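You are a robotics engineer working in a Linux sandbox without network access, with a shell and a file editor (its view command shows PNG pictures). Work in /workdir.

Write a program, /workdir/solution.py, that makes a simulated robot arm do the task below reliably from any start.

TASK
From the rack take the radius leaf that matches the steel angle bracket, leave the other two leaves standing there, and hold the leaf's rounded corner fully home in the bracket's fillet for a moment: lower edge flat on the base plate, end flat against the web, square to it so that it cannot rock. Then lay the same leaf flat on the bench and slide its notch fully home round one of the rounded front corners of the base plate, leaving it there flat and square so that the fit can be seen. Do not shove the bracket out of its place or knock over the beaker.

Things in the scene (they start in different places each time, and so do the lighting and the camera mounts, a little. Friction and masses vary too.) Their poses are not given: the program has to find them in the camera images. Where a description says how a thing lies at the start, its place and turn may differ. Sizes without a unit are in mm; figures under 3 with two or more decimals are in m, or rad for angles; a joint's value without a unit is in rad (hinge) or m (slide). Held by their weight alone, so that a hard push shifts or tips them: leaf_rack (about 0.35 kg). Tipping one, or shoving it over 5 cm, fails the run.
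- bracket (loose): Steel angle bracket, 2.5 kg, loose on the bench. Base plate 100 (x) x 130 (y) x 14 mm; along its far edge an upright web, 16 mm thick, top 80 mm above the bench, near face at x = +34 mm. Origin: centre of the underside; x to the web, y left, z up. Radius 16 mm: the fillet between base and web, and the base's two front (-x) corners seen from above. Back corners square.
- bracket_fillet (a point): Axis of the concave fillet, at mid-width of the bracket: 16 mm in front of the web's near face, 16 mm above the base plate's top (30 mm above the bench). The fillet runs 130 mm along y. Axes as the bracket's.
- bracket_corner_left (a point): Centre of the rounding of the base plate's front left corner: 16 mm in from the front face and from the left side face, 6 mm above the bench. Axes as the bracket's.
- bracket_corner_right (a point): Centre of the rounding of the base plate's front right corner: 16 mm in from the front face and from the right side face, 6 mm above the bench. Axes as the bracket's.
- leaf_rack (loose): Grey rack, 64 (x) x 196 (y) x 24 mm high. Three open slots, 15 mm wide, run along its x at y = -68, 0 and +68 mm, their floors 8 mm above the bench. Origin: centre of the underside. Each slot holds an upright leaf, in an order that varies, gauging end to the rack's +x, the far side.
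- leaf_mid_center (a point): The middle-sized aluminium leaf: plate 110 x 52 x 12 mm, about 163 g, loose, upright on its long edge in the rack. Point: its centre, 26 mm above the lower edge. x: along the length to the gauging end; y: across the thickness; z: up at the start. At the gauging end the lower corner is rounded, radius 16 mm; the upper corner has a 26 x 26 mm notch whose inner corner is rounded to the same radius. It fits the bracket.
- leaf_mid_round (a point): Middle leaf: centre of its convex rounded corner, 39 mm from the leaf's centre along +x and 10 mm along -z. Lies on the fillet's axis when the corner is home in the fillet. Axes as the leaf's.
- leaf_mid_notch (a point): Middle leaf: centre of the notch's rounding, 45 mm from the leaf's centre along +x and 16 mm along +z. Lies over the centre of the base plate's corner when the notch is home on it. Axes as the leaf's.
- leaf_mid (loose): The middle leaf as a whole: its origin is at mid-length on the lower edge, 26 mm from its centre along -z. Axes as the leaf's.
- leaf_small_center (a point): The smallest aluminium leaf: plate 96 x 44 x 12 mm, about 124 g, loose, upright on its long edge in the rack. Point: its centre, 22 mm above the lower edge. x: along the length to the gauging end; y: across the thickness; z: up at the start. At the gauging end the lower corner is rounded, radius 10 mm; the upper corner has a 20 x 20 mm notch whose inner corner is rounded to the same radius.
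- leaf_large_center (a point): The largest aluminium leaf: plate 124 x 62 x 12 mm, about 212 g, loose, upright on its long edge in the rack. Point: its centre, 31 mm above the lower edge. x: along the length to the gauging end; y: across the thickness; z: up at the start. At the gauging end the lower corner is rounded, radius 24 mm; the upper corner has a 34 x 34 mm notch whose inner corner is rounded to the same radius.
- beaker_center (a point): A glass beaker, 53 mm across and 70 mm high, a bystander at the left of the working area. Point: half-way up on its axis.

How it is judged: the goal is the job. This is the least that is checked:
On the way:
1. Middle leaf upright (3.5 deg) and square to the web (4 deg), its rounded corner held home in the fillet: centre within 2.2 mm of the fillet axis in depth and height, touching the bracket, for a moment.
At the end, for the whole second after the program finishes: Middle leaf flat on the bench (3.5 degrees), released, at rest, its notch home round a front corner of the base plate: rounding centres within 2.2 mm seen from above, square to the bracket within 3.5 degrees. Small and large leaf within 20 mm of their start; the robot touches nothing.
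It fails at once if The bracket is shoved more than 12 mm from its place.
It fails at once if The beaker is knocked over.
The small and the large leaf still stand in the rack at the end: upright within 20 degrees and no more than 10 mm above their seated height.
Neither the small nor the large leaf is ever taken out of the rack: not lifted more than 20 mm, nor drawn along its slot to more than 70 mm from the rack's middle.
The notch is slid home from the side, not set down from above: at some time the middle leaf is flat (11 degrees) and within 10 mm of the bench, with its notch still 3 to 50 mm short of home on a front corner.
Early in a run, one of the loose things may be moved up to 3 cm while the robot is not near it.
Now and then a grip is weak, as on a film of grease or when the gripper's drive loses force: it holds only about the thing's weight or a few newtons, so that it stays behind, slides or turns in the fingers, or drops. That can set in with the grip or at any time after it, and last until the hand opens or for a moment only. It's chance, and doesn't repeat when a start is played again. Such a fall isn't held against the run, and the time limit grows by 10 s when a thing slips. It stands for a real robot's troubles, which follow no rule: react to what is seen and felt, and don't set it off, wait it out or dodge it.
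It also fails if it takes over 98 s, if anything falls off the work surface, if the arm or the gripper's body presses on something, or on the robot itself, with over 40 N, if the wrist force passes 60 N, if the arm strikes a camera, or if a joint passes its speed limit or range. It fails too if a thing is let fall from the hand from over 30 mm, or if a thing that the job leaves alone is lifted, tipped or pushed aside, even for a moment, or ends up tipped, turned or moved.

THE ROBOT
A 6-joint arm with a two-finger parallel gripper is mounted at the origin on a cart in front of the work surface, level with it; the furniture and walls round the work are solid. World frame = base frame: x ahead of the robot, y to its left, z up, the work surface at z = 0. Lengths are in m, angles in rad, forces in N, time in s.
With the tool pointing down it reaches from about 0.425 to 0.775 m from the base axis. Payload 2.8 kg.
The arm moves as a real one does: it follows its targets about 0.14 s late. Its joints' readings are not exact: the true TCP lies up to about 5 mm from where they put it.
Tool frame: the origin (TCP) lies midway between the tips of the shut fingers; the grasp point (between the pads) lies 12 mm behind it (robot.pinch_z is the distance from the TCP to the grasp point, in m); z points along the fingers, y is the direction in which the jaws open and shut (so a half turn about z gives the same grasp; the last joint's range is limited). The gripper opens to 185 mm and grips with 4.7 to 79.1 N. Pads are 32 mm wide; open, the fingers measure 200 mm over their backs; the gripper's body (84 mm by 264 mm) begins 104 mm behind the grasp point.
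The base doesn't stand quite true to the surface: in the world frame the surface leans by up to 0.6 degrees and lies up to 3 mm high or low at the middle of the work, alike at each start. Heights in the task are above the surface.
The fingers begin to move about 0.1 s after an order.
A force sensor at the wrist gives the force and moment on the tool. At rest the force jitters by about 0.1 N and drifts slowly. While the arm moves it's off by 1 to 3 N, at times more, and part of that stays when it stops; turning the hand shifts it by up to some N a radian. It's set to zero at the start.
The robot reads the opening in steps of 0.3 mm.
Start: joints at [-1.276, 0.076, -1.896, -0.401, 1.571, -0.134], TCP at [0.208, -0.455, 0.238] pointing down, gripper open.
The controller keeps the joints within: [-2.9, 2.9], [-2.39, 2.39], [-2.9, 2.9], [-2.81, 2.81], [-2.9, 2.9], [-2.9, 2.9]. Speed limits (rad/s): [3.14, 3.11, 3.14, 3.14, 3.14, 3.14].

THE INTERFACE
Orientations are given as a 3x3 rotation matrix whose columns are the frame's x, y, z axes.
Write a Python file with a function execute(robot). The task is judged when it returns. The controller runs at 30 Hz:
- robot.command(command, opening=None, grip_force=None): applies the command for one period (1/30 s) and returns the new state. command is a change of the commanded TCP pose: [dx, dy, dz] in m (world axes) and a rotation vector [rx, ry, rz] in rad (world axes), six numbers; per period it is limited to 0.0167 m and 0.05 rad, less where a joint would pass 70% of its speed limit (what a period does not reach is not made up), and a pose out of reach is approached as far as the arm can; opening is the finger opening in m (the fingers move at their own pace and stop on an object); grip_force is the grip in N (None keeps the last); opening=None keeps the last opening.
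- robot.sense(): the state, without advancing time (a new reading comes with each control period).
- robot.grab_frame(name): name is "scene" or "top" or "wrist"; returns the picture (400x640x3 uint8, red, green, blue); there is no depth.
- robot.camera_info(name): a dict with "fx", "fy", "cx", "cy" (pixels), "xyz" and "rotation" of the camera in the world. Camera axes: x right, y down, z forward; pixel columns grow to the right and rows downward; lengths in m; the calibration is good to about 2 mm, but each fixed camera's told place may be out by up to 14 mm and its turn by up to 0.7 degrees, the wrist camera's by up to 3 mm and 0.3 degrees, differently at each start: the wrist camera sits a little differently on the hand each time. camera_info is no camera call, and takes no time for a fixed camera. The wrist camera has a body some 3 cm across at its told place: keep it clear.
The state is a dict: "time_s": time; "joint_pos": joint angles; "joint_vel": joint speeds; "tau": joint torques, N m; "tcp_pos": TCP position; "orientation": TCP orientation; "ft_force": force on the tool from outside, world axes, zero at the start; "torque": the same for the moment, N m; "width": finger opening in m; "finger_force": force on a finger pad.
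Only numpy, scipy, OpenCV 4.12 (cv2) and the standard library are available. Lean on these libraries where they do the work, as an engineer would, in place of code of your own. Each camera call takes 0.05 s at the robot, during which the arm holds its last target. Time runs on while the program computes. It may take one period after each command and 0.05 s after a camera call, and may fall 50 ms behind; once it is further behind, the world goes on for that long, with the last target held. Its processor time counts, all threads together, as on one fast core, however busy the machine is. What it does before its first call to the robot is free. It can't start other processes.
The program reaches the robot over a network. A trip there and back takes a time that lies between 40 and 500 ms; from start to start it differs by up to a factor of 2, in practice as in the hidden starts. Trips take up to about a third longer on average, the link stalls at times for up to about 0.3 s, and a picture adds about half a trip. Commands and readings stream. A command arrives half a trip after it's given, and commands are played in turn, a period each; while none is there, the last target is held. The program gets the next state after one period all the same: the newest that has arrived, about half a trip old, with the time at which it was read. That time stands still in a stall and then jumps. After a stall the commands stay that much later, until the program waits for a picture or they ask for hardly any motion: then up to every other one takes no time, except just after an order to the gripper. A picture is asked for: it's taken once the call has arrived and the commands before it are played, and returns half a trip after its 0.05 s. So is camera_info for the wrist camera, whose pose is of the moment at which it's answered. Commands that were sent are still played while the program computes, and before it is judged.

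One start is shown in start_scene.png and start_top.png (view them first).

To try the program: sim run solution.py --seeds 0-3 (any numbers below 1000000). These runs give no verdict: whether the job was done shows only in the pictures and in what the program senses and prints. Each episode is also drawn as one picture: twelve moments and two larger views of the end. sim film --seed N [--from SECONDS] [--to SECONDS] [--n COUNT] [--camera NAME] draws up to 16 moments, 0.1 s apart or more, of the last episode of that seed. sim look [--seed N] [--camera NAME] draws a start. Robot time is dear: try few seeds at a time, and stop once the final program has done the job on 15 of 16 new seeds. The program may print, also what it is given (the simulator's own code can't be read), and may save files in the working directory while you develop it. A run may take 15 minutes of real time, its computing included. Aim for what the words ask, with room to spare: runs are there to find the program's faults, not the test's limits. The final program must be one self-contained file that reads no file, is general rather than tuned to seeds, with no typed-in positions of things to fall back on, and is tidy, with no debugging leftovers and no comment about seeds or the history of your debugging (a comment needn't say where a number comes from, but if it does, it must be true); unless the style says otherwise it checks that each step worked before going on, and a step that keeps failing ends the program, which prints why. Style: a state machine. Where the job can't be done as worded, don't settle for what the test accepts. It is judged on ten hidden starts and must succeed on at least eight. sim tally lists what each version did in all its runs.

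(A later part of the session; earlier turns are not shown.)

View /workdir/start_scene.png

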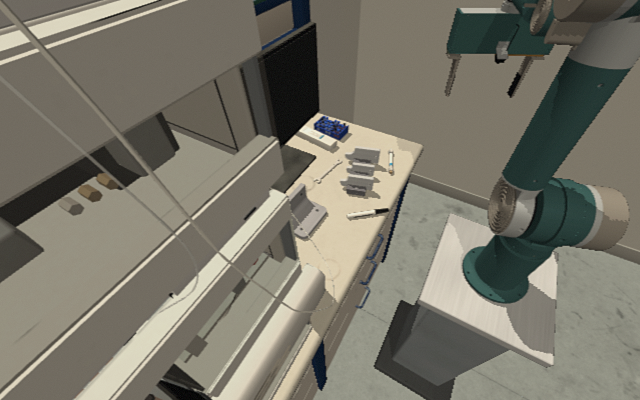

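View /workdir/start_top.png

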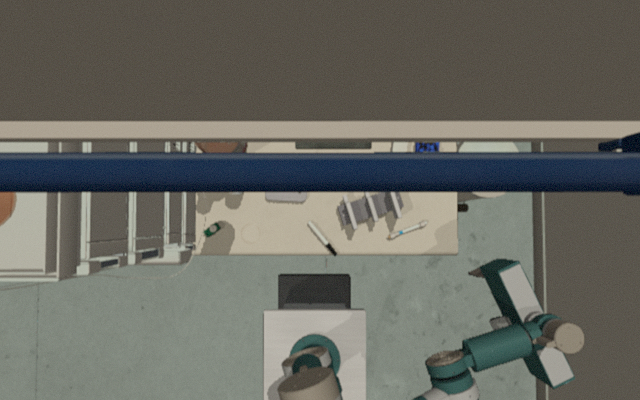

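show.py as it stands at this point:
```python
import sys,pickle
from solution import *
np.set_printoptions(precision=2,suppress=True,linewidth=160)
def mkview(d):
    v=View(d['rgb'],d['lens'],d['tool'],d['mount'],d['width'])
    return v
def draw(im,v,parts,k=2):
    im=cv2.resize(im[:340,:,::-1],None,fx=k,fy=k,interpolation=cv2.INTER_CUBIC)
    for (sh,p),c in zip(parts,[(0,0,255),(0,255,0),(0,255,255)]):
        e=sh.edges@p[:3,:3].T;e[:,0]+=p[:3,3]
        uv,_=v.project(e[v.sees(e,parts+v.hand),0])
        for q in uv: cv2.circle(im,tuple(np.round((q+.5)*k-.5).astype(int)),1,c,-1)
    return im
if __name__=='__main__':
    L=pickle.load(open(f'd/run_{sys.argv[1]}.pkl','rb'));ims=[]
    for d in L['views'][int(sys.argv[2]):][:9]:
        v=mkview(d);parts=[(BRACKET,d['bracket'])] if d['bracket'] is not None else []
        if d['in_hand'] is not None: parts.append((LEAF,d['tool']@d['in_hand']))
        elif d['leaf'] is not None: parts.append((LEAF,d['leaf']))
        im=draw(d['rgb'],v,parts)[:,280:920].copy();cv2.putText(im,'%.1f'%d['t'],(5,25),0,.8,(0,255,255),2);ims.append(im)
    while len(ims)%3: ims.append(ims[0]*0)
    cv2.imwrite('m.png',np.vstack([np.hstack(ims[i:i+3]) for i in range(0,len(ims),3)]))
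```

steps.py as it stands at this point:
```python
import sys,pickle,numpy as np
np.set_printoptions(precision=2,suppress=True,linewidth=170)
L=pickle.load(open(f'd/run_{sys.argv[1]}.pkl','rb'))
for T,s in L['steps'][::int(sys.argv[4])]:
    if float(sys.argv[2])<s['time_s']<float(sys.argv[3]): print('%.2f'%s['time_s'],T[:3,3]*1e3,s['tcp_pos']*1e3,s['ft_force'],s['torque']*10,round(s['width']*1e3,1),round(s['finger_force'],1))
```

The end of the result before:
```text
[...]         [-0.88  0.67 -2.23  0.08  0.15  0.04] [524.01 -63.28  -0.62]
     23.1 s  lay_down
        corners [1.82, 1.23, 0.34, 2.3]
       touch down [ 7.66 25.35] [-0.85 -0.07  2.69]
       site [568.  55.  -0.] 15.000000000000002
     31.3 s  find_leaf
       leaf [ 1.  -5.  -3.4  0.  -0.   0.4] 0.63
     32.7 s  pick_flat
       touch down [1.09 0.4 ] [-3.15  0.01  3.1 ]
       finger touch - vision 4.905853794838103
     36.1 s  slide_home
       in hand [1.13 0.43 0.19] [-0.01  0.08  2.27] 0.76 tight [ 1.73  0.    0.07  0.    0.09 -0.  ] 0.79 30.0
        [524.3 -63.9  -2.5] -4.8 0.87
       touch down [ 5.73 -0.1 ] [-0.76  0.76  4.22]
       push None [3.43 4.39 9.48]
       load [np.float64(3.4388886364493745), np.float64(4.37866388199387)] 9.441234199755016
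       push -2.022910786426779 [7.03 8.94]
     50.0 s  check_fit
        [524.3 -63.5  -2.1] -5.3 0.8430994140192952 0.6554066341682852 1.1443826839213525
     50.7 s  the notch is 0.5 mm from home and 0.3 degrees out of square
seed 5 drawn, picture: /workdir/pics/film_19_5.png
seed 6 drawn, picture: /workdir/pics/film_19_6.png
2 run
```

```bash
cd /workdir; python3 show.py 380976 4; python3 steps.py 380976 10 12.6 5;echo; python3 steps.py 380976 16 21.3 4; echo;  python3 steps.py 380976 36 47 5
```

View /workdir/m.png

View /workdir/pics/film_19_5.png

```text
10.04 [ 432.99 -253.76   94.82] [ 416.42 -249.19  115.18] [-1.44 -1.55  0.21] [-0.8   0.69  0.71] 108.6 0.0
10.21 [ 442.89 -256.14   82.2 ] [ 420.33 -252.06  111.63] [-2.17 -1.61  1.29] [-0.72  1.6   0.87] 82.0 0.0
10.38 [ 442.89 -256.14   76.65] [ 432.18 -255.63   94.54] [-1.68 -1.87 -0.37] [-0.89  0.64  0.86] 49.3 0.0
10.54 [ 442.89 -256.14   64.98] [ 440.02 -257.04   82.08] [-0.9  -1.89 -0.4 ] [-1.08  0.28  0.76] 36.6 0.0
10.71 [ 442.89 -256.14   43.31] [ 443.65 -257.7    78.37] [-1.65 -1.32  0.22] [-0.6   0.94  0.77] 36.0 0.0
10.87 [ 442.89 -256.14   31.65] [ 445.72 -258.36   69.1 ] [-1.37 -1.82  0.33] [-0.79  0.82  0.72] 36.0 0.0
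11.05 [ 442.89 -256.14   31.65] [ 444.65 -257.41   45.56] [-1.04 -1.26  0.11] [-0.84  0.85  0.76] 36.0 0.0
11.19 [ 442.89 -256.14   31.65] [ 443.44 -256.47   33.94] [-1.27 -1.63 -1.01] [-0.92  0.68  0.69] 35.7 0.0
11.38 [ 442.89 -256.14   31.65] [ 443.58 -256.43   32.94] [-1.64 -2.3  -0.17] [-2.49  0.75  0.67] 11.9 29.9
11.55 [ 442.89 -256.14   31.65] [ 443.58 -256.16   32.93] [-1.09 -2.44  1.45] [-3.12  0.66  0.9 ] 11.9 29.9
11.71 [ 442.89 -256.14   37.87] [ 443.56 -256.11   32.92] [-0.7  -2.54  2.93] [-3.47 -0.42  0.83] 11.9 29.9
11.88 [ 442.89 -256.14   51.9 ] [ 443.57 -256.12   32.9 ] [-3.02 -1.23  8.84] [-0.05  5.67  0.82] 11.9 29.9
12.05 [ 442.89 -256.14   59.03] [ 440.02 -253.35   35.46] [-1.26 -1.32 -3.12] [-1.07  0.53  0.78] 11.9 29.9
12.22 [ 442.89 -256.14   86.19] [ 441.32 -254.35   50.48] [-0.55 -1.74 -0.25] [-1.09  0.17  0.6 ] 11.9 29.9
12.38 [ 443.   -254.28  113.36] [ 441.19 -254.25   60.64] [-0.77 -1.9  -3.11] [-0.94  0.28  0.69] 11.9 29.9
12.55 [ 444.19 -234.84  116.74] [ 441.45 -254.45   86.69] [-1.46 -1.94 -2.95] [-1.08  0.54  0.8 ] 11.9 29.9

16.21 [480.8  176.6   52.78] [477.5  177.34  54.74] [-1.58 -2.77 -1.99] [-1.42  0.77  1.2 ] 11.9 29.9
16.33 [485.33 177.19  51.14] [477.37 177.31  54.66] [-1.63 -2.67 -1.91] [-1.35  0.72  1.16] 11.9 5.0
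16.48 [485.61 177.23  48.44] [477.2  177.29  52.22] [-1.85 -2.85 -2.35] [-1.48  1.45  1.19] 11.9 5.0
16.60 [485.61 177.23  47.04] [482.46 178.18  51.55] [-0.89 -2.01 -2.62] [-0.95  0.08  1.11] 11.9 5.0
16.72 [485.61 177.23  47.04] [484.77 178.15  50.23] [-1.15 -2.33 -1.32] [-1.19  0.13  1.23] 11.9 5.0
16.88 [485.61 177.23  47.04] [484.45 177.68  46.69] [-1.86 -2.61 -1.98] [-1.28  0.72  1.31] 11.9 5.0
17.01 [485.61 177.23  47.04] [485.11 177.7   46.91] [-1.6  -2.4  -1.44] [-1.19  0.75  1.3 ] 11.9 5.0
17.13 [485.61 177.23  46.87] [485.34 177.71  47.07] [-1.82 -2.62 -1.8 ] [-1.35  0.8   1.31] 11.9 5.0
17.27 [485.61 177.23  46.2 ] [485.58 177.75  47.25] [-1.28 -2.51  0.26] [-1.34  1.68  1.3 ] 11.9 5.0
17.40 [485.61 177.23  45.53] [485.58 177.75  47.27] [-1.87 -2.51 -0.63] [-1.23  1.04  1.16] 11.9 5.0
17.52 [485.61 177.23  44.87] [485.99 177.84  47.24] [-2.58 -2.88  1.82] [-2.03  3.96  1.3 ] 11.9 5.0
17.68 [485.73 177.24  47.22] [486.7 178.   47.2] [-4.62 -3.19  8.07] [-2.77  8.13  1.27] 11.9 5.0
17.79 [486.21 177.3   47.22] [487.16 178.1   47.09] [-4.97 -3.19  9.87] [-3.3   8.64  1.27] 11.9 5.0
17.93 [486.69 177.36  47.22] [487.23 178.11  46.97] [-3.44 -3.23  8.76] [-2.76  4.95  1.23] 11.9 5.0
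18.07 [487.17 177.41  47.22] [487.25 178.12  46.92] [-4.13 -3.35  9.72] [-3.15  6.83  1.25] 11.9 5.0
18.20 [487.65 177.47  47.22] [487.31 178.13  46.87] [-4.74 -3.5   8.49] [-3.04  7.65  1.28] 11.9 5.0
18.32 [488.13 177.53  47.22] [487.47 178.17  46.89] [-3.69 -2.98  4.63] [-2.24  4.58  1.26] 11.9 5.0
18.48 [488.61 177.58  47.22] [487.68 178.22  46.88] [-3.2  -3.03  3.86] [-2.    3.78  1.22] 11.9 5.0
18.61 [489.09 177.64  47.22] [487.92 178.18  46.88] [-2.94 -2.01  3.54] [0.45 3.07 1.26] 11.9 5.0
18.74 [489.57 177.7   47.22] [488.18 178.06  46.89] [-2.81 -2.2   2.36] [-0.04  2.63  1.29] 11.9 5.0
18.88 [490.04 177.75  47.22] [488.45 177.98  46.93] [-2.32 -2.52  0.08] [-0.95  1.46  1.23] 11.9 5.0
19.01 [490.52 177.81  47.22] [488.82 177.96  47.07] [-1.85 -2.51 -2.03] [-1.31  0.68  1.19] 11.9 5.0
19.13 [491.   177.87  47.22] [489.56 178.1   47.5 ] [-1.72 -2.46 -2.  ] [-1.3   0.68  1.18] 11.9 5.0
19.25 [491.48 177.92  47.22] [490.2  178.24  47.88] [-1.74 -2.47 -1.86] [-1.17  0.82  1.23] 11.9 5.0
19.41 [491.96 177.98  47.22] [490.89 178.39  48.26] [-3.27 -2.75 -1.6 ] [-1.91  4.81  1.13] 11.9 5.0
19.53 [492.18 178.01  47.14] [490.92 178.4   48.02] [-4.73 -3.19 -1.15] [-2.53  8.98  1.11] 11.9 5.0
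19.65 [492.4  178.03  46.7 ] [490.95 178.41  47.41] [-6.66 -3.02 -0.57] [-3.   13.98  0.98] 11.9 5.0
19.81 [492.54 178.05  46.42] [491.03 178.44  46.96] [-10.89  -3.97   4.22] [-4.74 24.    1.02] 11.9 5.0
19.93 [492.54 178.05  46.42] [491.31 178.49  46.85] [-10.15  -4.43   5.68] [-5.58 22.19  0.85] 11.9 5.0
20.07 [492.54 178.05  46.42] [491.65 178.54  46.68] [-9.77 -4.77  6.62] [-6.53 20.35  0.77] 11.9 5.0
20.53 [492.54 178.05  46.42] [491.72 178.56  46.65] [-9.9  -4.82  7.23] [-6.9  21.27  0.77] 11.9 5.0
20.66 [492.54 178.05  46.42] [491.72 178.56  46.64] [-10.    -4.82   7.26] [-6.9  21.25  0.71] 11.9 5.0
20.80 [492.54 178.05  46.42] [491.72 178.56  46.65] [-9.91 -4.77  7.22] [-6.97 21.29  0.76] 11.9 5.0
20.93 [492.54 178.05  46.42] [491.72 178.56  46.65] [-9.84 -4.72  7.22] [-6.85 21.27  0.65] 11.9 5.0
21.07 [491.71 177.95  47.04] [491.72 178.56  46.65] [-9.87 -4.79  7.25] [-6.88 21.32  0.77] 11.9 5.0
21.18 [487.39 177.44  50.31] [491.72 178.56  46.65] [-9.94 -4.79  7.29] [-6.78 21.22  0.72] 11.9 5.0

36.24 [422.11  96.06  23.22] [423.37  96.39  25.53] [-1.44 -2.35 -1.74] [-1.18  0.82  1.03] 51.8 30.0
36.42 [421.78  95.59  17.2 ] [422.53  96.49  24.42] [-1.41 -2.62 -2.06] [-1.47  0.84  1.18] 52.1 5.0
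36.58 [421.66  95.42  13.89] [422.66  96.49  23.08] [-1.59 -2.7  -1.35] [-1.49  0.66  1.22] 52.1 5.0
36.74 [421.66  95.42   8.29] [421.27  96.54  16.68] [-2.02 -2.67 -2.44] [-1.32  0.98  1.19] 52.1 5.0
36.92 [421.66  95.42   7.99] [421.47  96.55  12.78] [-1.71 -2.76 -1.46] [-1.32  0.76  1.27] 52.1 5.0
37.08 [421.66  95.42   7.99] [421.01  96.52   8.43] [-1.53 -2.39 -2.4 ] [-1.24  0.92  1.16] 52.1 5.0
37.19 [421.66  95.42   7.99] [421.1   96.53   7.91] [-1.67 -2.48 -2.05] [-1.33  0.81  1.17] 52.1 5.0
37.19 [421.66  95.42   7.99] [421.1   96.53   7.91] [-1.67 -2.48 -2.05] [-1.33  0.81  1.17] 52.1 5.0
37.58 [421.66  95.42   7.99] [421.42  96.55   8.14] [-1.69 -2.61 -1.94] [-1.37  1.08  1.22] 52.1 5.0
37.75 [421.66  95.42   7.53] [421.4   96.56   8.14] [-1.68 -2.68 -1.96] [-1.3   0.88  1.3 ] 52.1 5.0
37.92 [421.66  95.42   7.07] [421.51  96.2    8.16] [-2.04 -2.56 -2.25] [-1.4   1.31  1.23] 52.1 5.0
38.08 [421.66  95.42   6.61] [421.73  96.06   7.87] [-1.57 -2.31 -2.05] [-1.27  0.88  1.19] 52.1 5.0
38.25 [421.66  95.42   6.15] [421.75  96.03   7.3 ] [-1.73 -2.43 -1.77] [-1.22  0.99  1.23] 52.1 5.0
38.41 [421.66  95.42   5.69] [421.34  96.     6.68] [-1.5  -2.53 -2.17] [-1.36  0.97  1.26] 52.1 5.0
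38.58 [421.66  95.42   5.23] [421.41  96.     6.25] [-1.51 -2.86 -2.15] [-1.47  0.86  1.23] 52.1 5.0
38.74 [421.66  95.42   4.77] [421.5   96.01   5.83] [-1.65 -2.68 -2.24] [-1.46  0.87  1.2 ] 52.1 5.0
38.91 [421.66  95.42   4.31] [421.6   96.02   5.4 ] [-1.67 -2.74 -1.95] [-1.47  0.9   1.29] 52.1 5.0
39.08 [421.66  95.42   3.85] [421.69  96.02   4.96] [-1.54 -2.63 -1.93] [-1.37  0.85  1.16] 52.1 5.0
39.24 [421.66  95.42   3.39] [421.38  96.     4.4 ] [-1.71 -2.55 -1.77] [-1.46  0.92  1.14] 52.1 5.0
39.42 [421.66  95.42   2.93] [421.37  96.     3.91] [-1.65 -2.78 -1.98] [-1.35  0.87  1.24] 52.1 5.0
39.58 [421.66  95.42   2.47] [421.46  96.01   3.51] [-1.64 -2.59 -1.73] [-1.34  0.85  1.2 ] 52.1 5.0
39.74 [421.66  95.42   2.01] [421.53  96.01   3.08] [-1.81 -2.6  -2.  ] [-1.31  1.12  1.28] 52.1 5.0
39.92 [421.66  95.42   1.55] [421.66  96.02   2.67] [-1.99 -2.66 -0.95] [-1.14  1.25  1.3 ] 52.1 5.0
40.08 [421.66  95.42   1.09] [421.85  96.03   2.37] [-2.18 -2.9  -0.02] [-1.47  1.44  1.45] 52.1 5.0
40.24 [421.66  95.42   2.28] [421.89  96.03   2.02] [-2.3  -3.38  3.66] [-1.71  2.48  1.17] 52.1 5.0
40.42 [422.35  96.3    2.28] [421.92  96.01   1.58] [-1.11 -4.16  3.89] [-3.34 -0.66  1.13] 52.1 5.0
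40.57 [423.96  98.35   2.28] [421.9   96.02   1.53] [-0.66 -3.61  3.5 ] [-2.22 -1.73  1.11] 52.1 5.0
40.75 [425.84 100.74   2.28] [421.09  96.05   1.42] [ 0.61 -2.47  8.89] [-1.22 -5.72  1.17] 52.1 5.0
40.90 [427.32 102.63   2.28] [421.46  96.58   0.95] [-3.97 -5.38 10.77] [-8.73  6.18  1.25] 52.1 5.0
41.08 [427.82 103.27   2.28] [423.33  98.86   0.94] [-3.67 -4.77  9.29] [-7.53  5.74  1.04] 52.1 5.0
41.25 [428.05 103.55   2.28] [424.61 100.51   0.97] [-2.91 -4.45  7.51] [-6.8   4.72  1.08] 52.1 5.0
41.39 [428.28 103.84   2.28] [425.08 101.15   0.97] [-3.01 -4.45  7.68] [-6.76  4.61  1.12] 52.1 5.0
41.58 [428.51 104.13   2.28] [425.36 101.53   0.98] [-3.14 -4.68  7.54] [-6.77  4.96  1.06] 52.1 5.0
41.75 [428.73 104.42   2.28] [425.59 101.81   0.99] [-3.01 -4.5   7.4 ] [-6.61  4.67  1.05] 52.1 5.0
41.90 [428.96 104.71   2.28] [425.8  102.07   1.  ] [-3.07 -4.4   7.07] [-6.58  4.53  1.15] 52.1 5.0
42.08 [429.19 105.     2.28] [426.02 102.38   0.99] [-3.12 -4.41  6.74] [-6.47  4.29  1.13] 52.1 5.0
42.24 [429.42 105.29   2.28] [426.23 102.67   1.  ] [-3.1  -4.42  6.42] [-6.36  4.34  1.18] 52.1 5.0
42.42 [429.64 105.58   2.28] [426.47 102.98   1.01] [-3.07 -4.48  6.19] [-6.26  4.2   1.19] 52.1 5.0
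42.58 [429.87 105.87   2.28] [426.68 103.27   1.01] [-3.18 -4.33  5.85] [-6.09  4.18  1.32] 52.1 5.0
42.75 [430.1  106.16   2.28] [426.9  103.56   1.02] [-3.04 -4.27  5.73] [-5.81  3.98  1.26] 52.1 5.0
42.92 [430.33 106.45   2.28] [427.11 103.85   1.02] [-2.93 -4.31  5.24] [-5.88  3.72  1.36] 52.1 5.0
43.08 [430.55 106.74   2.28] [427.32 104.14   1.03] [-3.56 -4.67  5.66] [-6.93  5.25  0.84] 52.1 5.0
43.24 [430.78 107.03   2.28] [427.48 104.23   1.02] [-4.61 -6.17  7.6 ] [-10.35   7.81  -0.06] 52.1 5.0
43.42 [431.01 107.32   2.28] [427.72 104.33   1.01] [-4.75 -7.4   7.67] [-13.88   8.12  -0.86] 52.1 5.0
43.58 [431.24 107.61   2.28] [427.95 104.44   1.  ] [-4.41 -7.98  7.16] [-16.46   7.46  -1.36] 52.1 5.0
43.75 [431.46 107.9    2.28] [428.19 104.62   1.01] [-4.22 -8.78  6.24] [-17.8    6.54  -1.41] 52.1 5.0
43.92 [431.51 107.95   2.28] [428.42 104.85   1.01] [-4.11 -8.94  5.83] [-18.22   5.95  -1.48] 52.1 5.0
44.08 [431.51 107.95   2.28] [428.49 104.92   0.96] [-6.17 -9.66  8.68] [-19.83  11.38  -1.22] 52.1 5.0
44.25 [431.51 107.95   2.28] [428.51 104.92   0.96] [-6.35 -9.83  8.93] [-20.37  11.84  -1.12] 52.1 5.0
44.42 [431.51 107.95   2.28] [428.51 104.92   0.95] [ -6.36 -10.01   9.08] [-20.54  11.79  -1.06] 52.1 5.0
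44.58 [431.51 107.95   2.28] [428.51 104.92   0.96] [-6.42 -9.9   9.06] [-20.45  11.91  -1.02] 52.1 5.0
44.75 [431.51 107.95   2.28] [428.51 104.92   0.96] [-6.29 -9.91  9.05] [-20.49  11.91  -1.09] 52.1 5.0
44.92 [431.51 107.95   2.28] [428.51 104.92   0.96] [-6.38 -9.89  9.08] [-20.42  11.84  -1.04] 52.1 5.0
45.08 [431.65 107.97   2.28] [428.5  104.93   0.95] [-6.22 -9.86  9.07] [-20.45  11.85  -1.09] 52.1 5.0
45.25 [431.87 108.     2.28] [428.51 104.92   0.95] [-6.38 -9.92  9.07] [-20.48  11.9   -1.12] 52.1 5.0
45.41 [432.1  108.03   2.28] [428.52 104.92   0.95] [-5.75 -9.85  8.64] [-20.15  10.51  -0.68] 52.1 5.0
45.58 [432.33 108.05   2.28] [428.64 104.94   0.84] [-7.04 -9.68  8.34] [-19.92  13.3   -0.41] 52.1 5.0
45.75 [432.56 108.08   2.28] [428.73 104.95   0.78] [-7.21 -9.77  7.99] [-19.68  13.88  -0.26] 52.1 5.0
45.90 [432.79 108.11   2.28] [428.81 104.96   0.72] [-7.62 -9.51  8.07] [-19.68  15.57  -0.6 ] 52.1 5.0
46.08 [433.02 108.14   2.28] [428.91 104.98   0.66] [-8.53 -9.53  8.05] [-19.42  16.9   -0.6 ] 52.1 5.0
46.25 [433.02 108.14   2.28] [429.01 104.99   0.6 ] [-8.64 -9.55  7.7 ] [-19.2   17.13  -0.56] 52.1 5.0
46.42 [433.02 108.14   9.04] [429.11 105.08   0.56] [-4.8  -6.47  2.1 ] [-10.92   7.77   0.08] 52.4 1.7
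46.58 [433.02 108.14  35.78] [430.87 106.81   1.34] [-1.28 -2.42  0.34] [-1.3   0.51  1.26] 61.5 0.0
46.74 [433.02 108.14  52.28] [429.31 107.77   7.85] [-1.55 -1.97 -1.14] [-1.26  0.82  1.22] 62.0 0.0
46.92 [433.02 108.14  52.28] [431.32 108.23  35.06] [-0.69 -2.68 -0.52] [-1.52  0.54  1.2 ] 62.0 0.0
```

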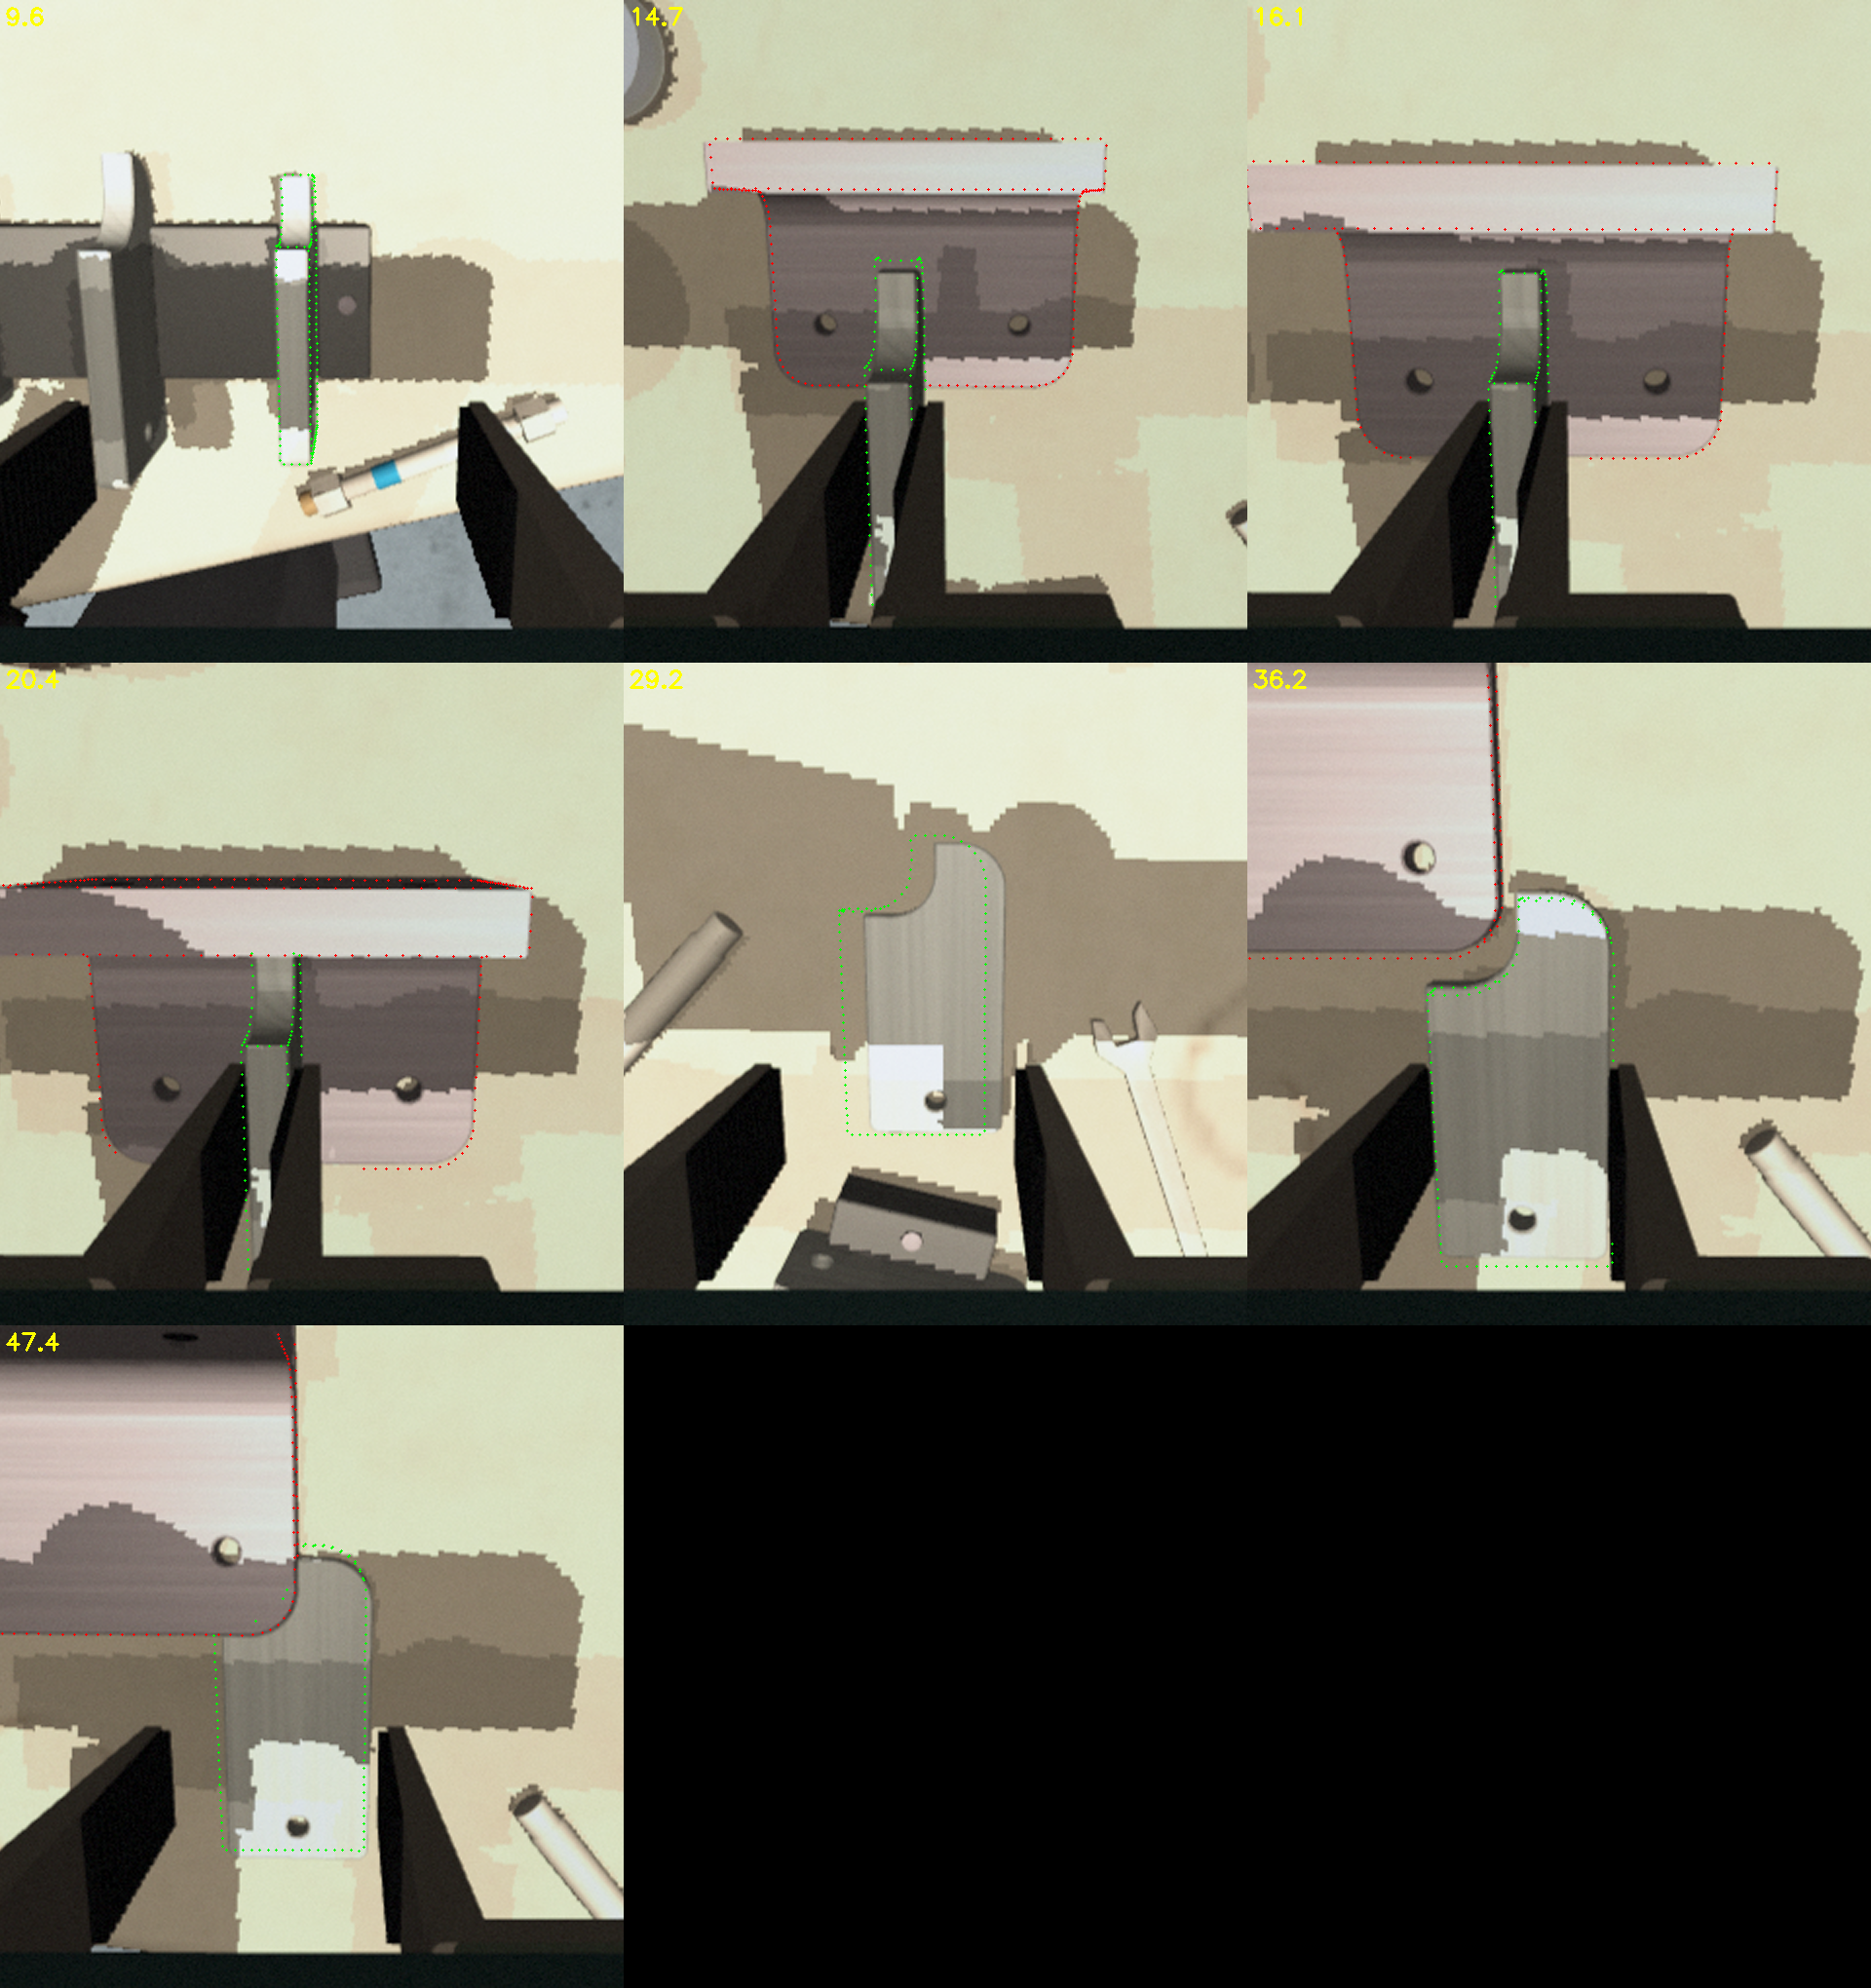

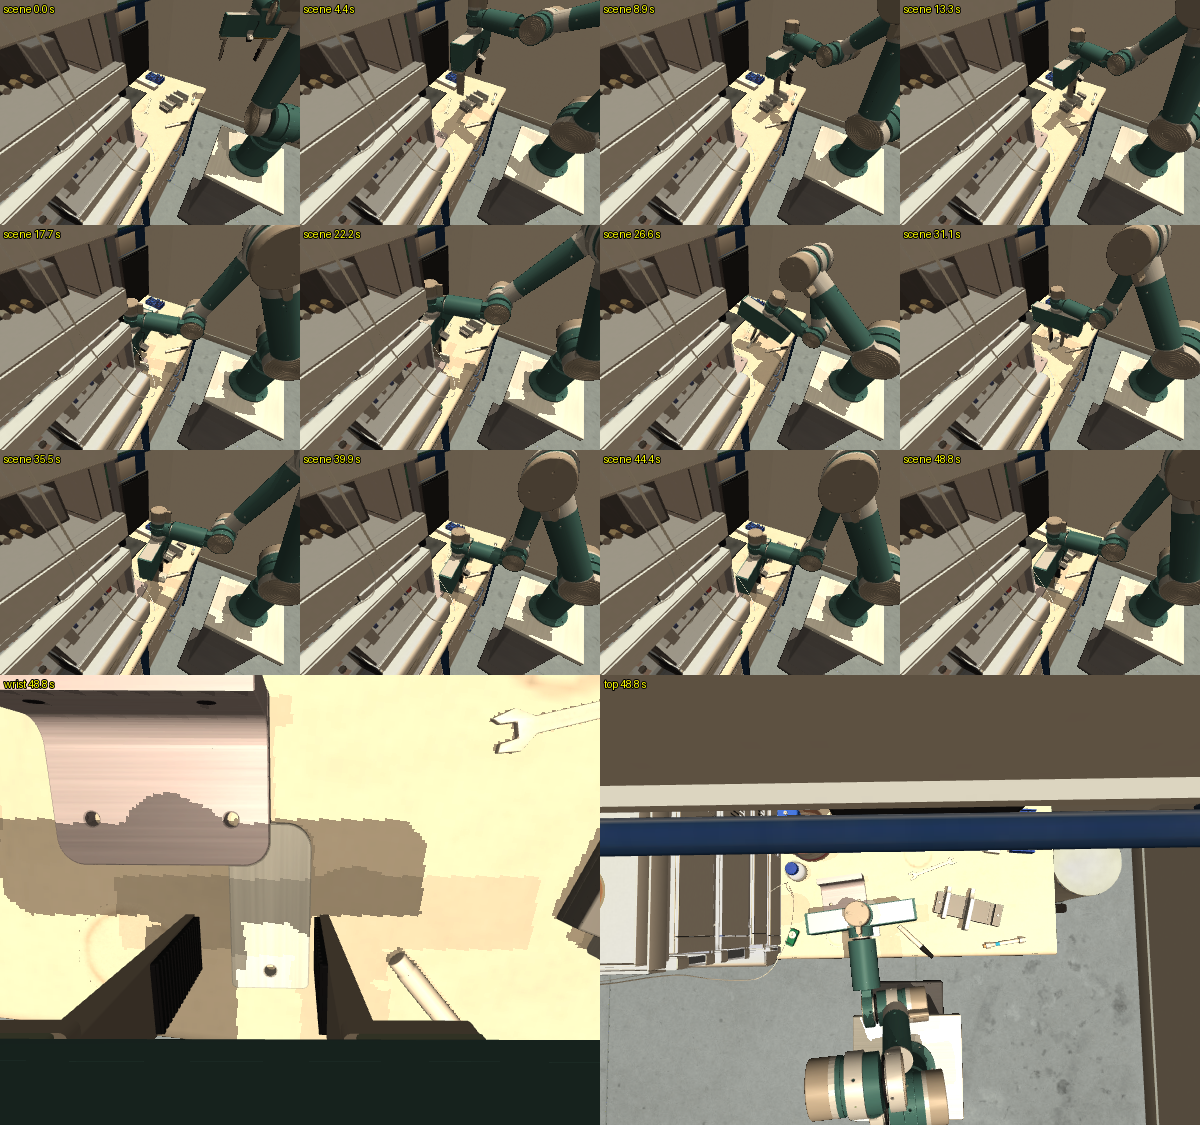

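```bash
cd /workdir; cat > t6.py <<'E'
from show import *
import copy
def ch(sh,c):
    s=copy.deepcopy(sh);s.edges[:,0]-=c*MM*(s.edges[:,2]+s.edges[:,3]);return s
for c in (0,.2,.4,.6,.8):
  print('c',c)
  for tag in ('380976','385167'):
    L=pickle.load(open(f'd/run_{tag}.pkl','rb'));W=L['views'];V=[mkview(d) for d in W]
    for v in V[:4]: v.camera=v.tool@W[4]['mount']
    B,F,R=ch(BRACKET,c),ch(LEAF,c),ch(RACK,c);fr=(8*MM,8*MM,10*MM,0,0,4*DEG)
    out=[]
    for k in ([0,1,2,3],[3],[5],[6],[7],[9],[10]):
        p,s=fit(B,L['bracket'],[V[i] for i in k],fr);out.append('%.1f/%.2f'%(p[2,3]*1e3,s))
    out.append('|R')
    for k in ([0,1,2,3],[0],[4]):
        p,s=fit(R,L['rack'],[V[i] for i in k],fr,[(LEAF,L['rack']@shift(0,y,.034)) for y in SLOTS]);out.append('%.1f/%.2f'%(p[2,3]*1e3,s))
    out.append('|L')
    for k,p0 in ((8,W[9]['leaf']),(9,W[9]['tool']@W[9]['in_hand']),(10,W[10]['leaf'])):
        p,s=fit(F,p0,[V[k]],(8*MM,10*MM,8*MM,0,4*DEG,0),[(B,L['bracket'])],(10,8,6,4,3,2,2));out.append('%.1f/%.2f'%((p[2,3]-(W[9]['tool'][2,3]-.0035 if k==9 else 0))*1e3-6,s))
    p,s=fit(F,W[5]['leaf'],[V[4]],fr,[(R,L['rack'])]);out.append('up %.1f/%.2f x %.1f'%(p[2,3]*1e3-34,s,p[0,3]*1e3))
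    print(' '.join(out))
L=pickle.load(open(f'd/run_380976.pkl','rb'));W=L['views']
cv2.imwrite('m.png',cv2.resize(np.hstack([W[9]['rgb'][90:340,220:380],W[6]['rgb'][90:340,230:330],W[10]['rgb'][90:340,220:380]])[...,::-1],None,fx=4.5,fy=4.5,interpolation=cv2.INTER_NEAREST))
E
python3 t6.py
```

View /workdir/m.png

```text
c 0
-3.8/0.80 -1.2/0.86 -0.3/0.74 0.8/0.76 -0.1/0.58 0.2/0.92 -0.6/0.87 |R -5.3/0.72 -3.9/0.79 -1.7/0.74 |L -10.3/0.79 -3.0/0.71 -5.9/0.75 up -5.7/0.79 x 444.6
-3.2/0.77 -1.9/0.82 -1.5/0.79 -0.4/0.75 -0.6/0.69 -2.6/0.87 -1.8/0.84 |R -4.9/0.83 -3.4/0.86 -3.3/0.85 |L -8.4/0.75 -3.0/0.79 -8.5/0.77 up -5.8/0.84 x 475.2
c 0.2
-3.3/0.77 0.3/0.84 0.5/0.72 1.8/0.70 0.8/0.58 1.1/0.91 0.4/0.86 |R -5.1/0.71 -3.1/0.79 -1.6/0.73 |L -8.1/0.80 -2.7/0.71 -4.8/0.75 up -2.9/0.81 x 444.8
-3.1/0.73 -0.0/0.81 -0.2/0.75 0.6/0.68 0.1/0.64 -1.7/0.86 -0.9/0.83 |R -4.7/0.82 -1.9/0.87 -2.3/0.86 |L -6.1/0.76 -0.9/0.78 -6.9/0.79 up -3.6/0.87 x 475.7
c 0.4
-2.9/0.74 2.0/0.80 1.4/0.69 2.4/0.61 1.8/0.58 2.0/0.89 0.9/0.89 |R -4.7/0.72 -1.8/0.81 -1.0/0.72 |L -3.8/0.85 -2.3/0.82 -4.4/0.67 up -1.4/0.86 x 445.1
-2.7/0.70 1.8/0.79 0.9/0.70 1.2/0.61 0.7/0.59 -1.0/0.85 -0.6/0.85 |R -3.5/0.78 -0.6/0.86 -1.4/0.86 |L -0.1/0.85 -1.5/0.81 -4.3/0.82 up -2.0/0.90 x 476.0
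c 0.6
-3.4/0.73 4.8/0.89 3.7/0.83 3.1/0.79 0.2/0.00 2.5/0.89 2.2/0.84 |R -1.6/0.00 -1.6/0.00 -1.6/0.00 |L -2.9/0.92 -1.4/0.87 1.4/0.76 up 0.8/0.78 x 444.9
-4.1/0.73 -0.4/0.87 2.0/0.90 1.7/0.79 -2.5/0.00 -0.4/0.86 0.1/0.85 |R -3.3/0.00 -3.3/0.00 -3.3/0.00 |L 0.9/0.79 -1.4/0.84 -2.8/0.82 up -1.5/0.87 x 476.4
c 0.8
-2.9/0.71 6.0/0.89 4.8/0.83 4.0/0.84 0.2/0.00 3.3/0.88 3.2/0.84 |R -1.6/0.00 -1.6/0.00 -1.6/0.00 |L -1.6/0.94 0.4/0.88 1.1/0.73 up -0.7/0.78 x 443.9
-3.7/0.71 0.6/0.86 3.0/0.89 2.6/0.84 -2.5/0.00 0.4/0.86 1.1/0.82 |R -3.3/0.00 -3.3/0.00 -3.3/0.00 |L 2.1/0.81 0.2/0.83 -3.8/0.83 up -1.8/0.80 x 476.5
```

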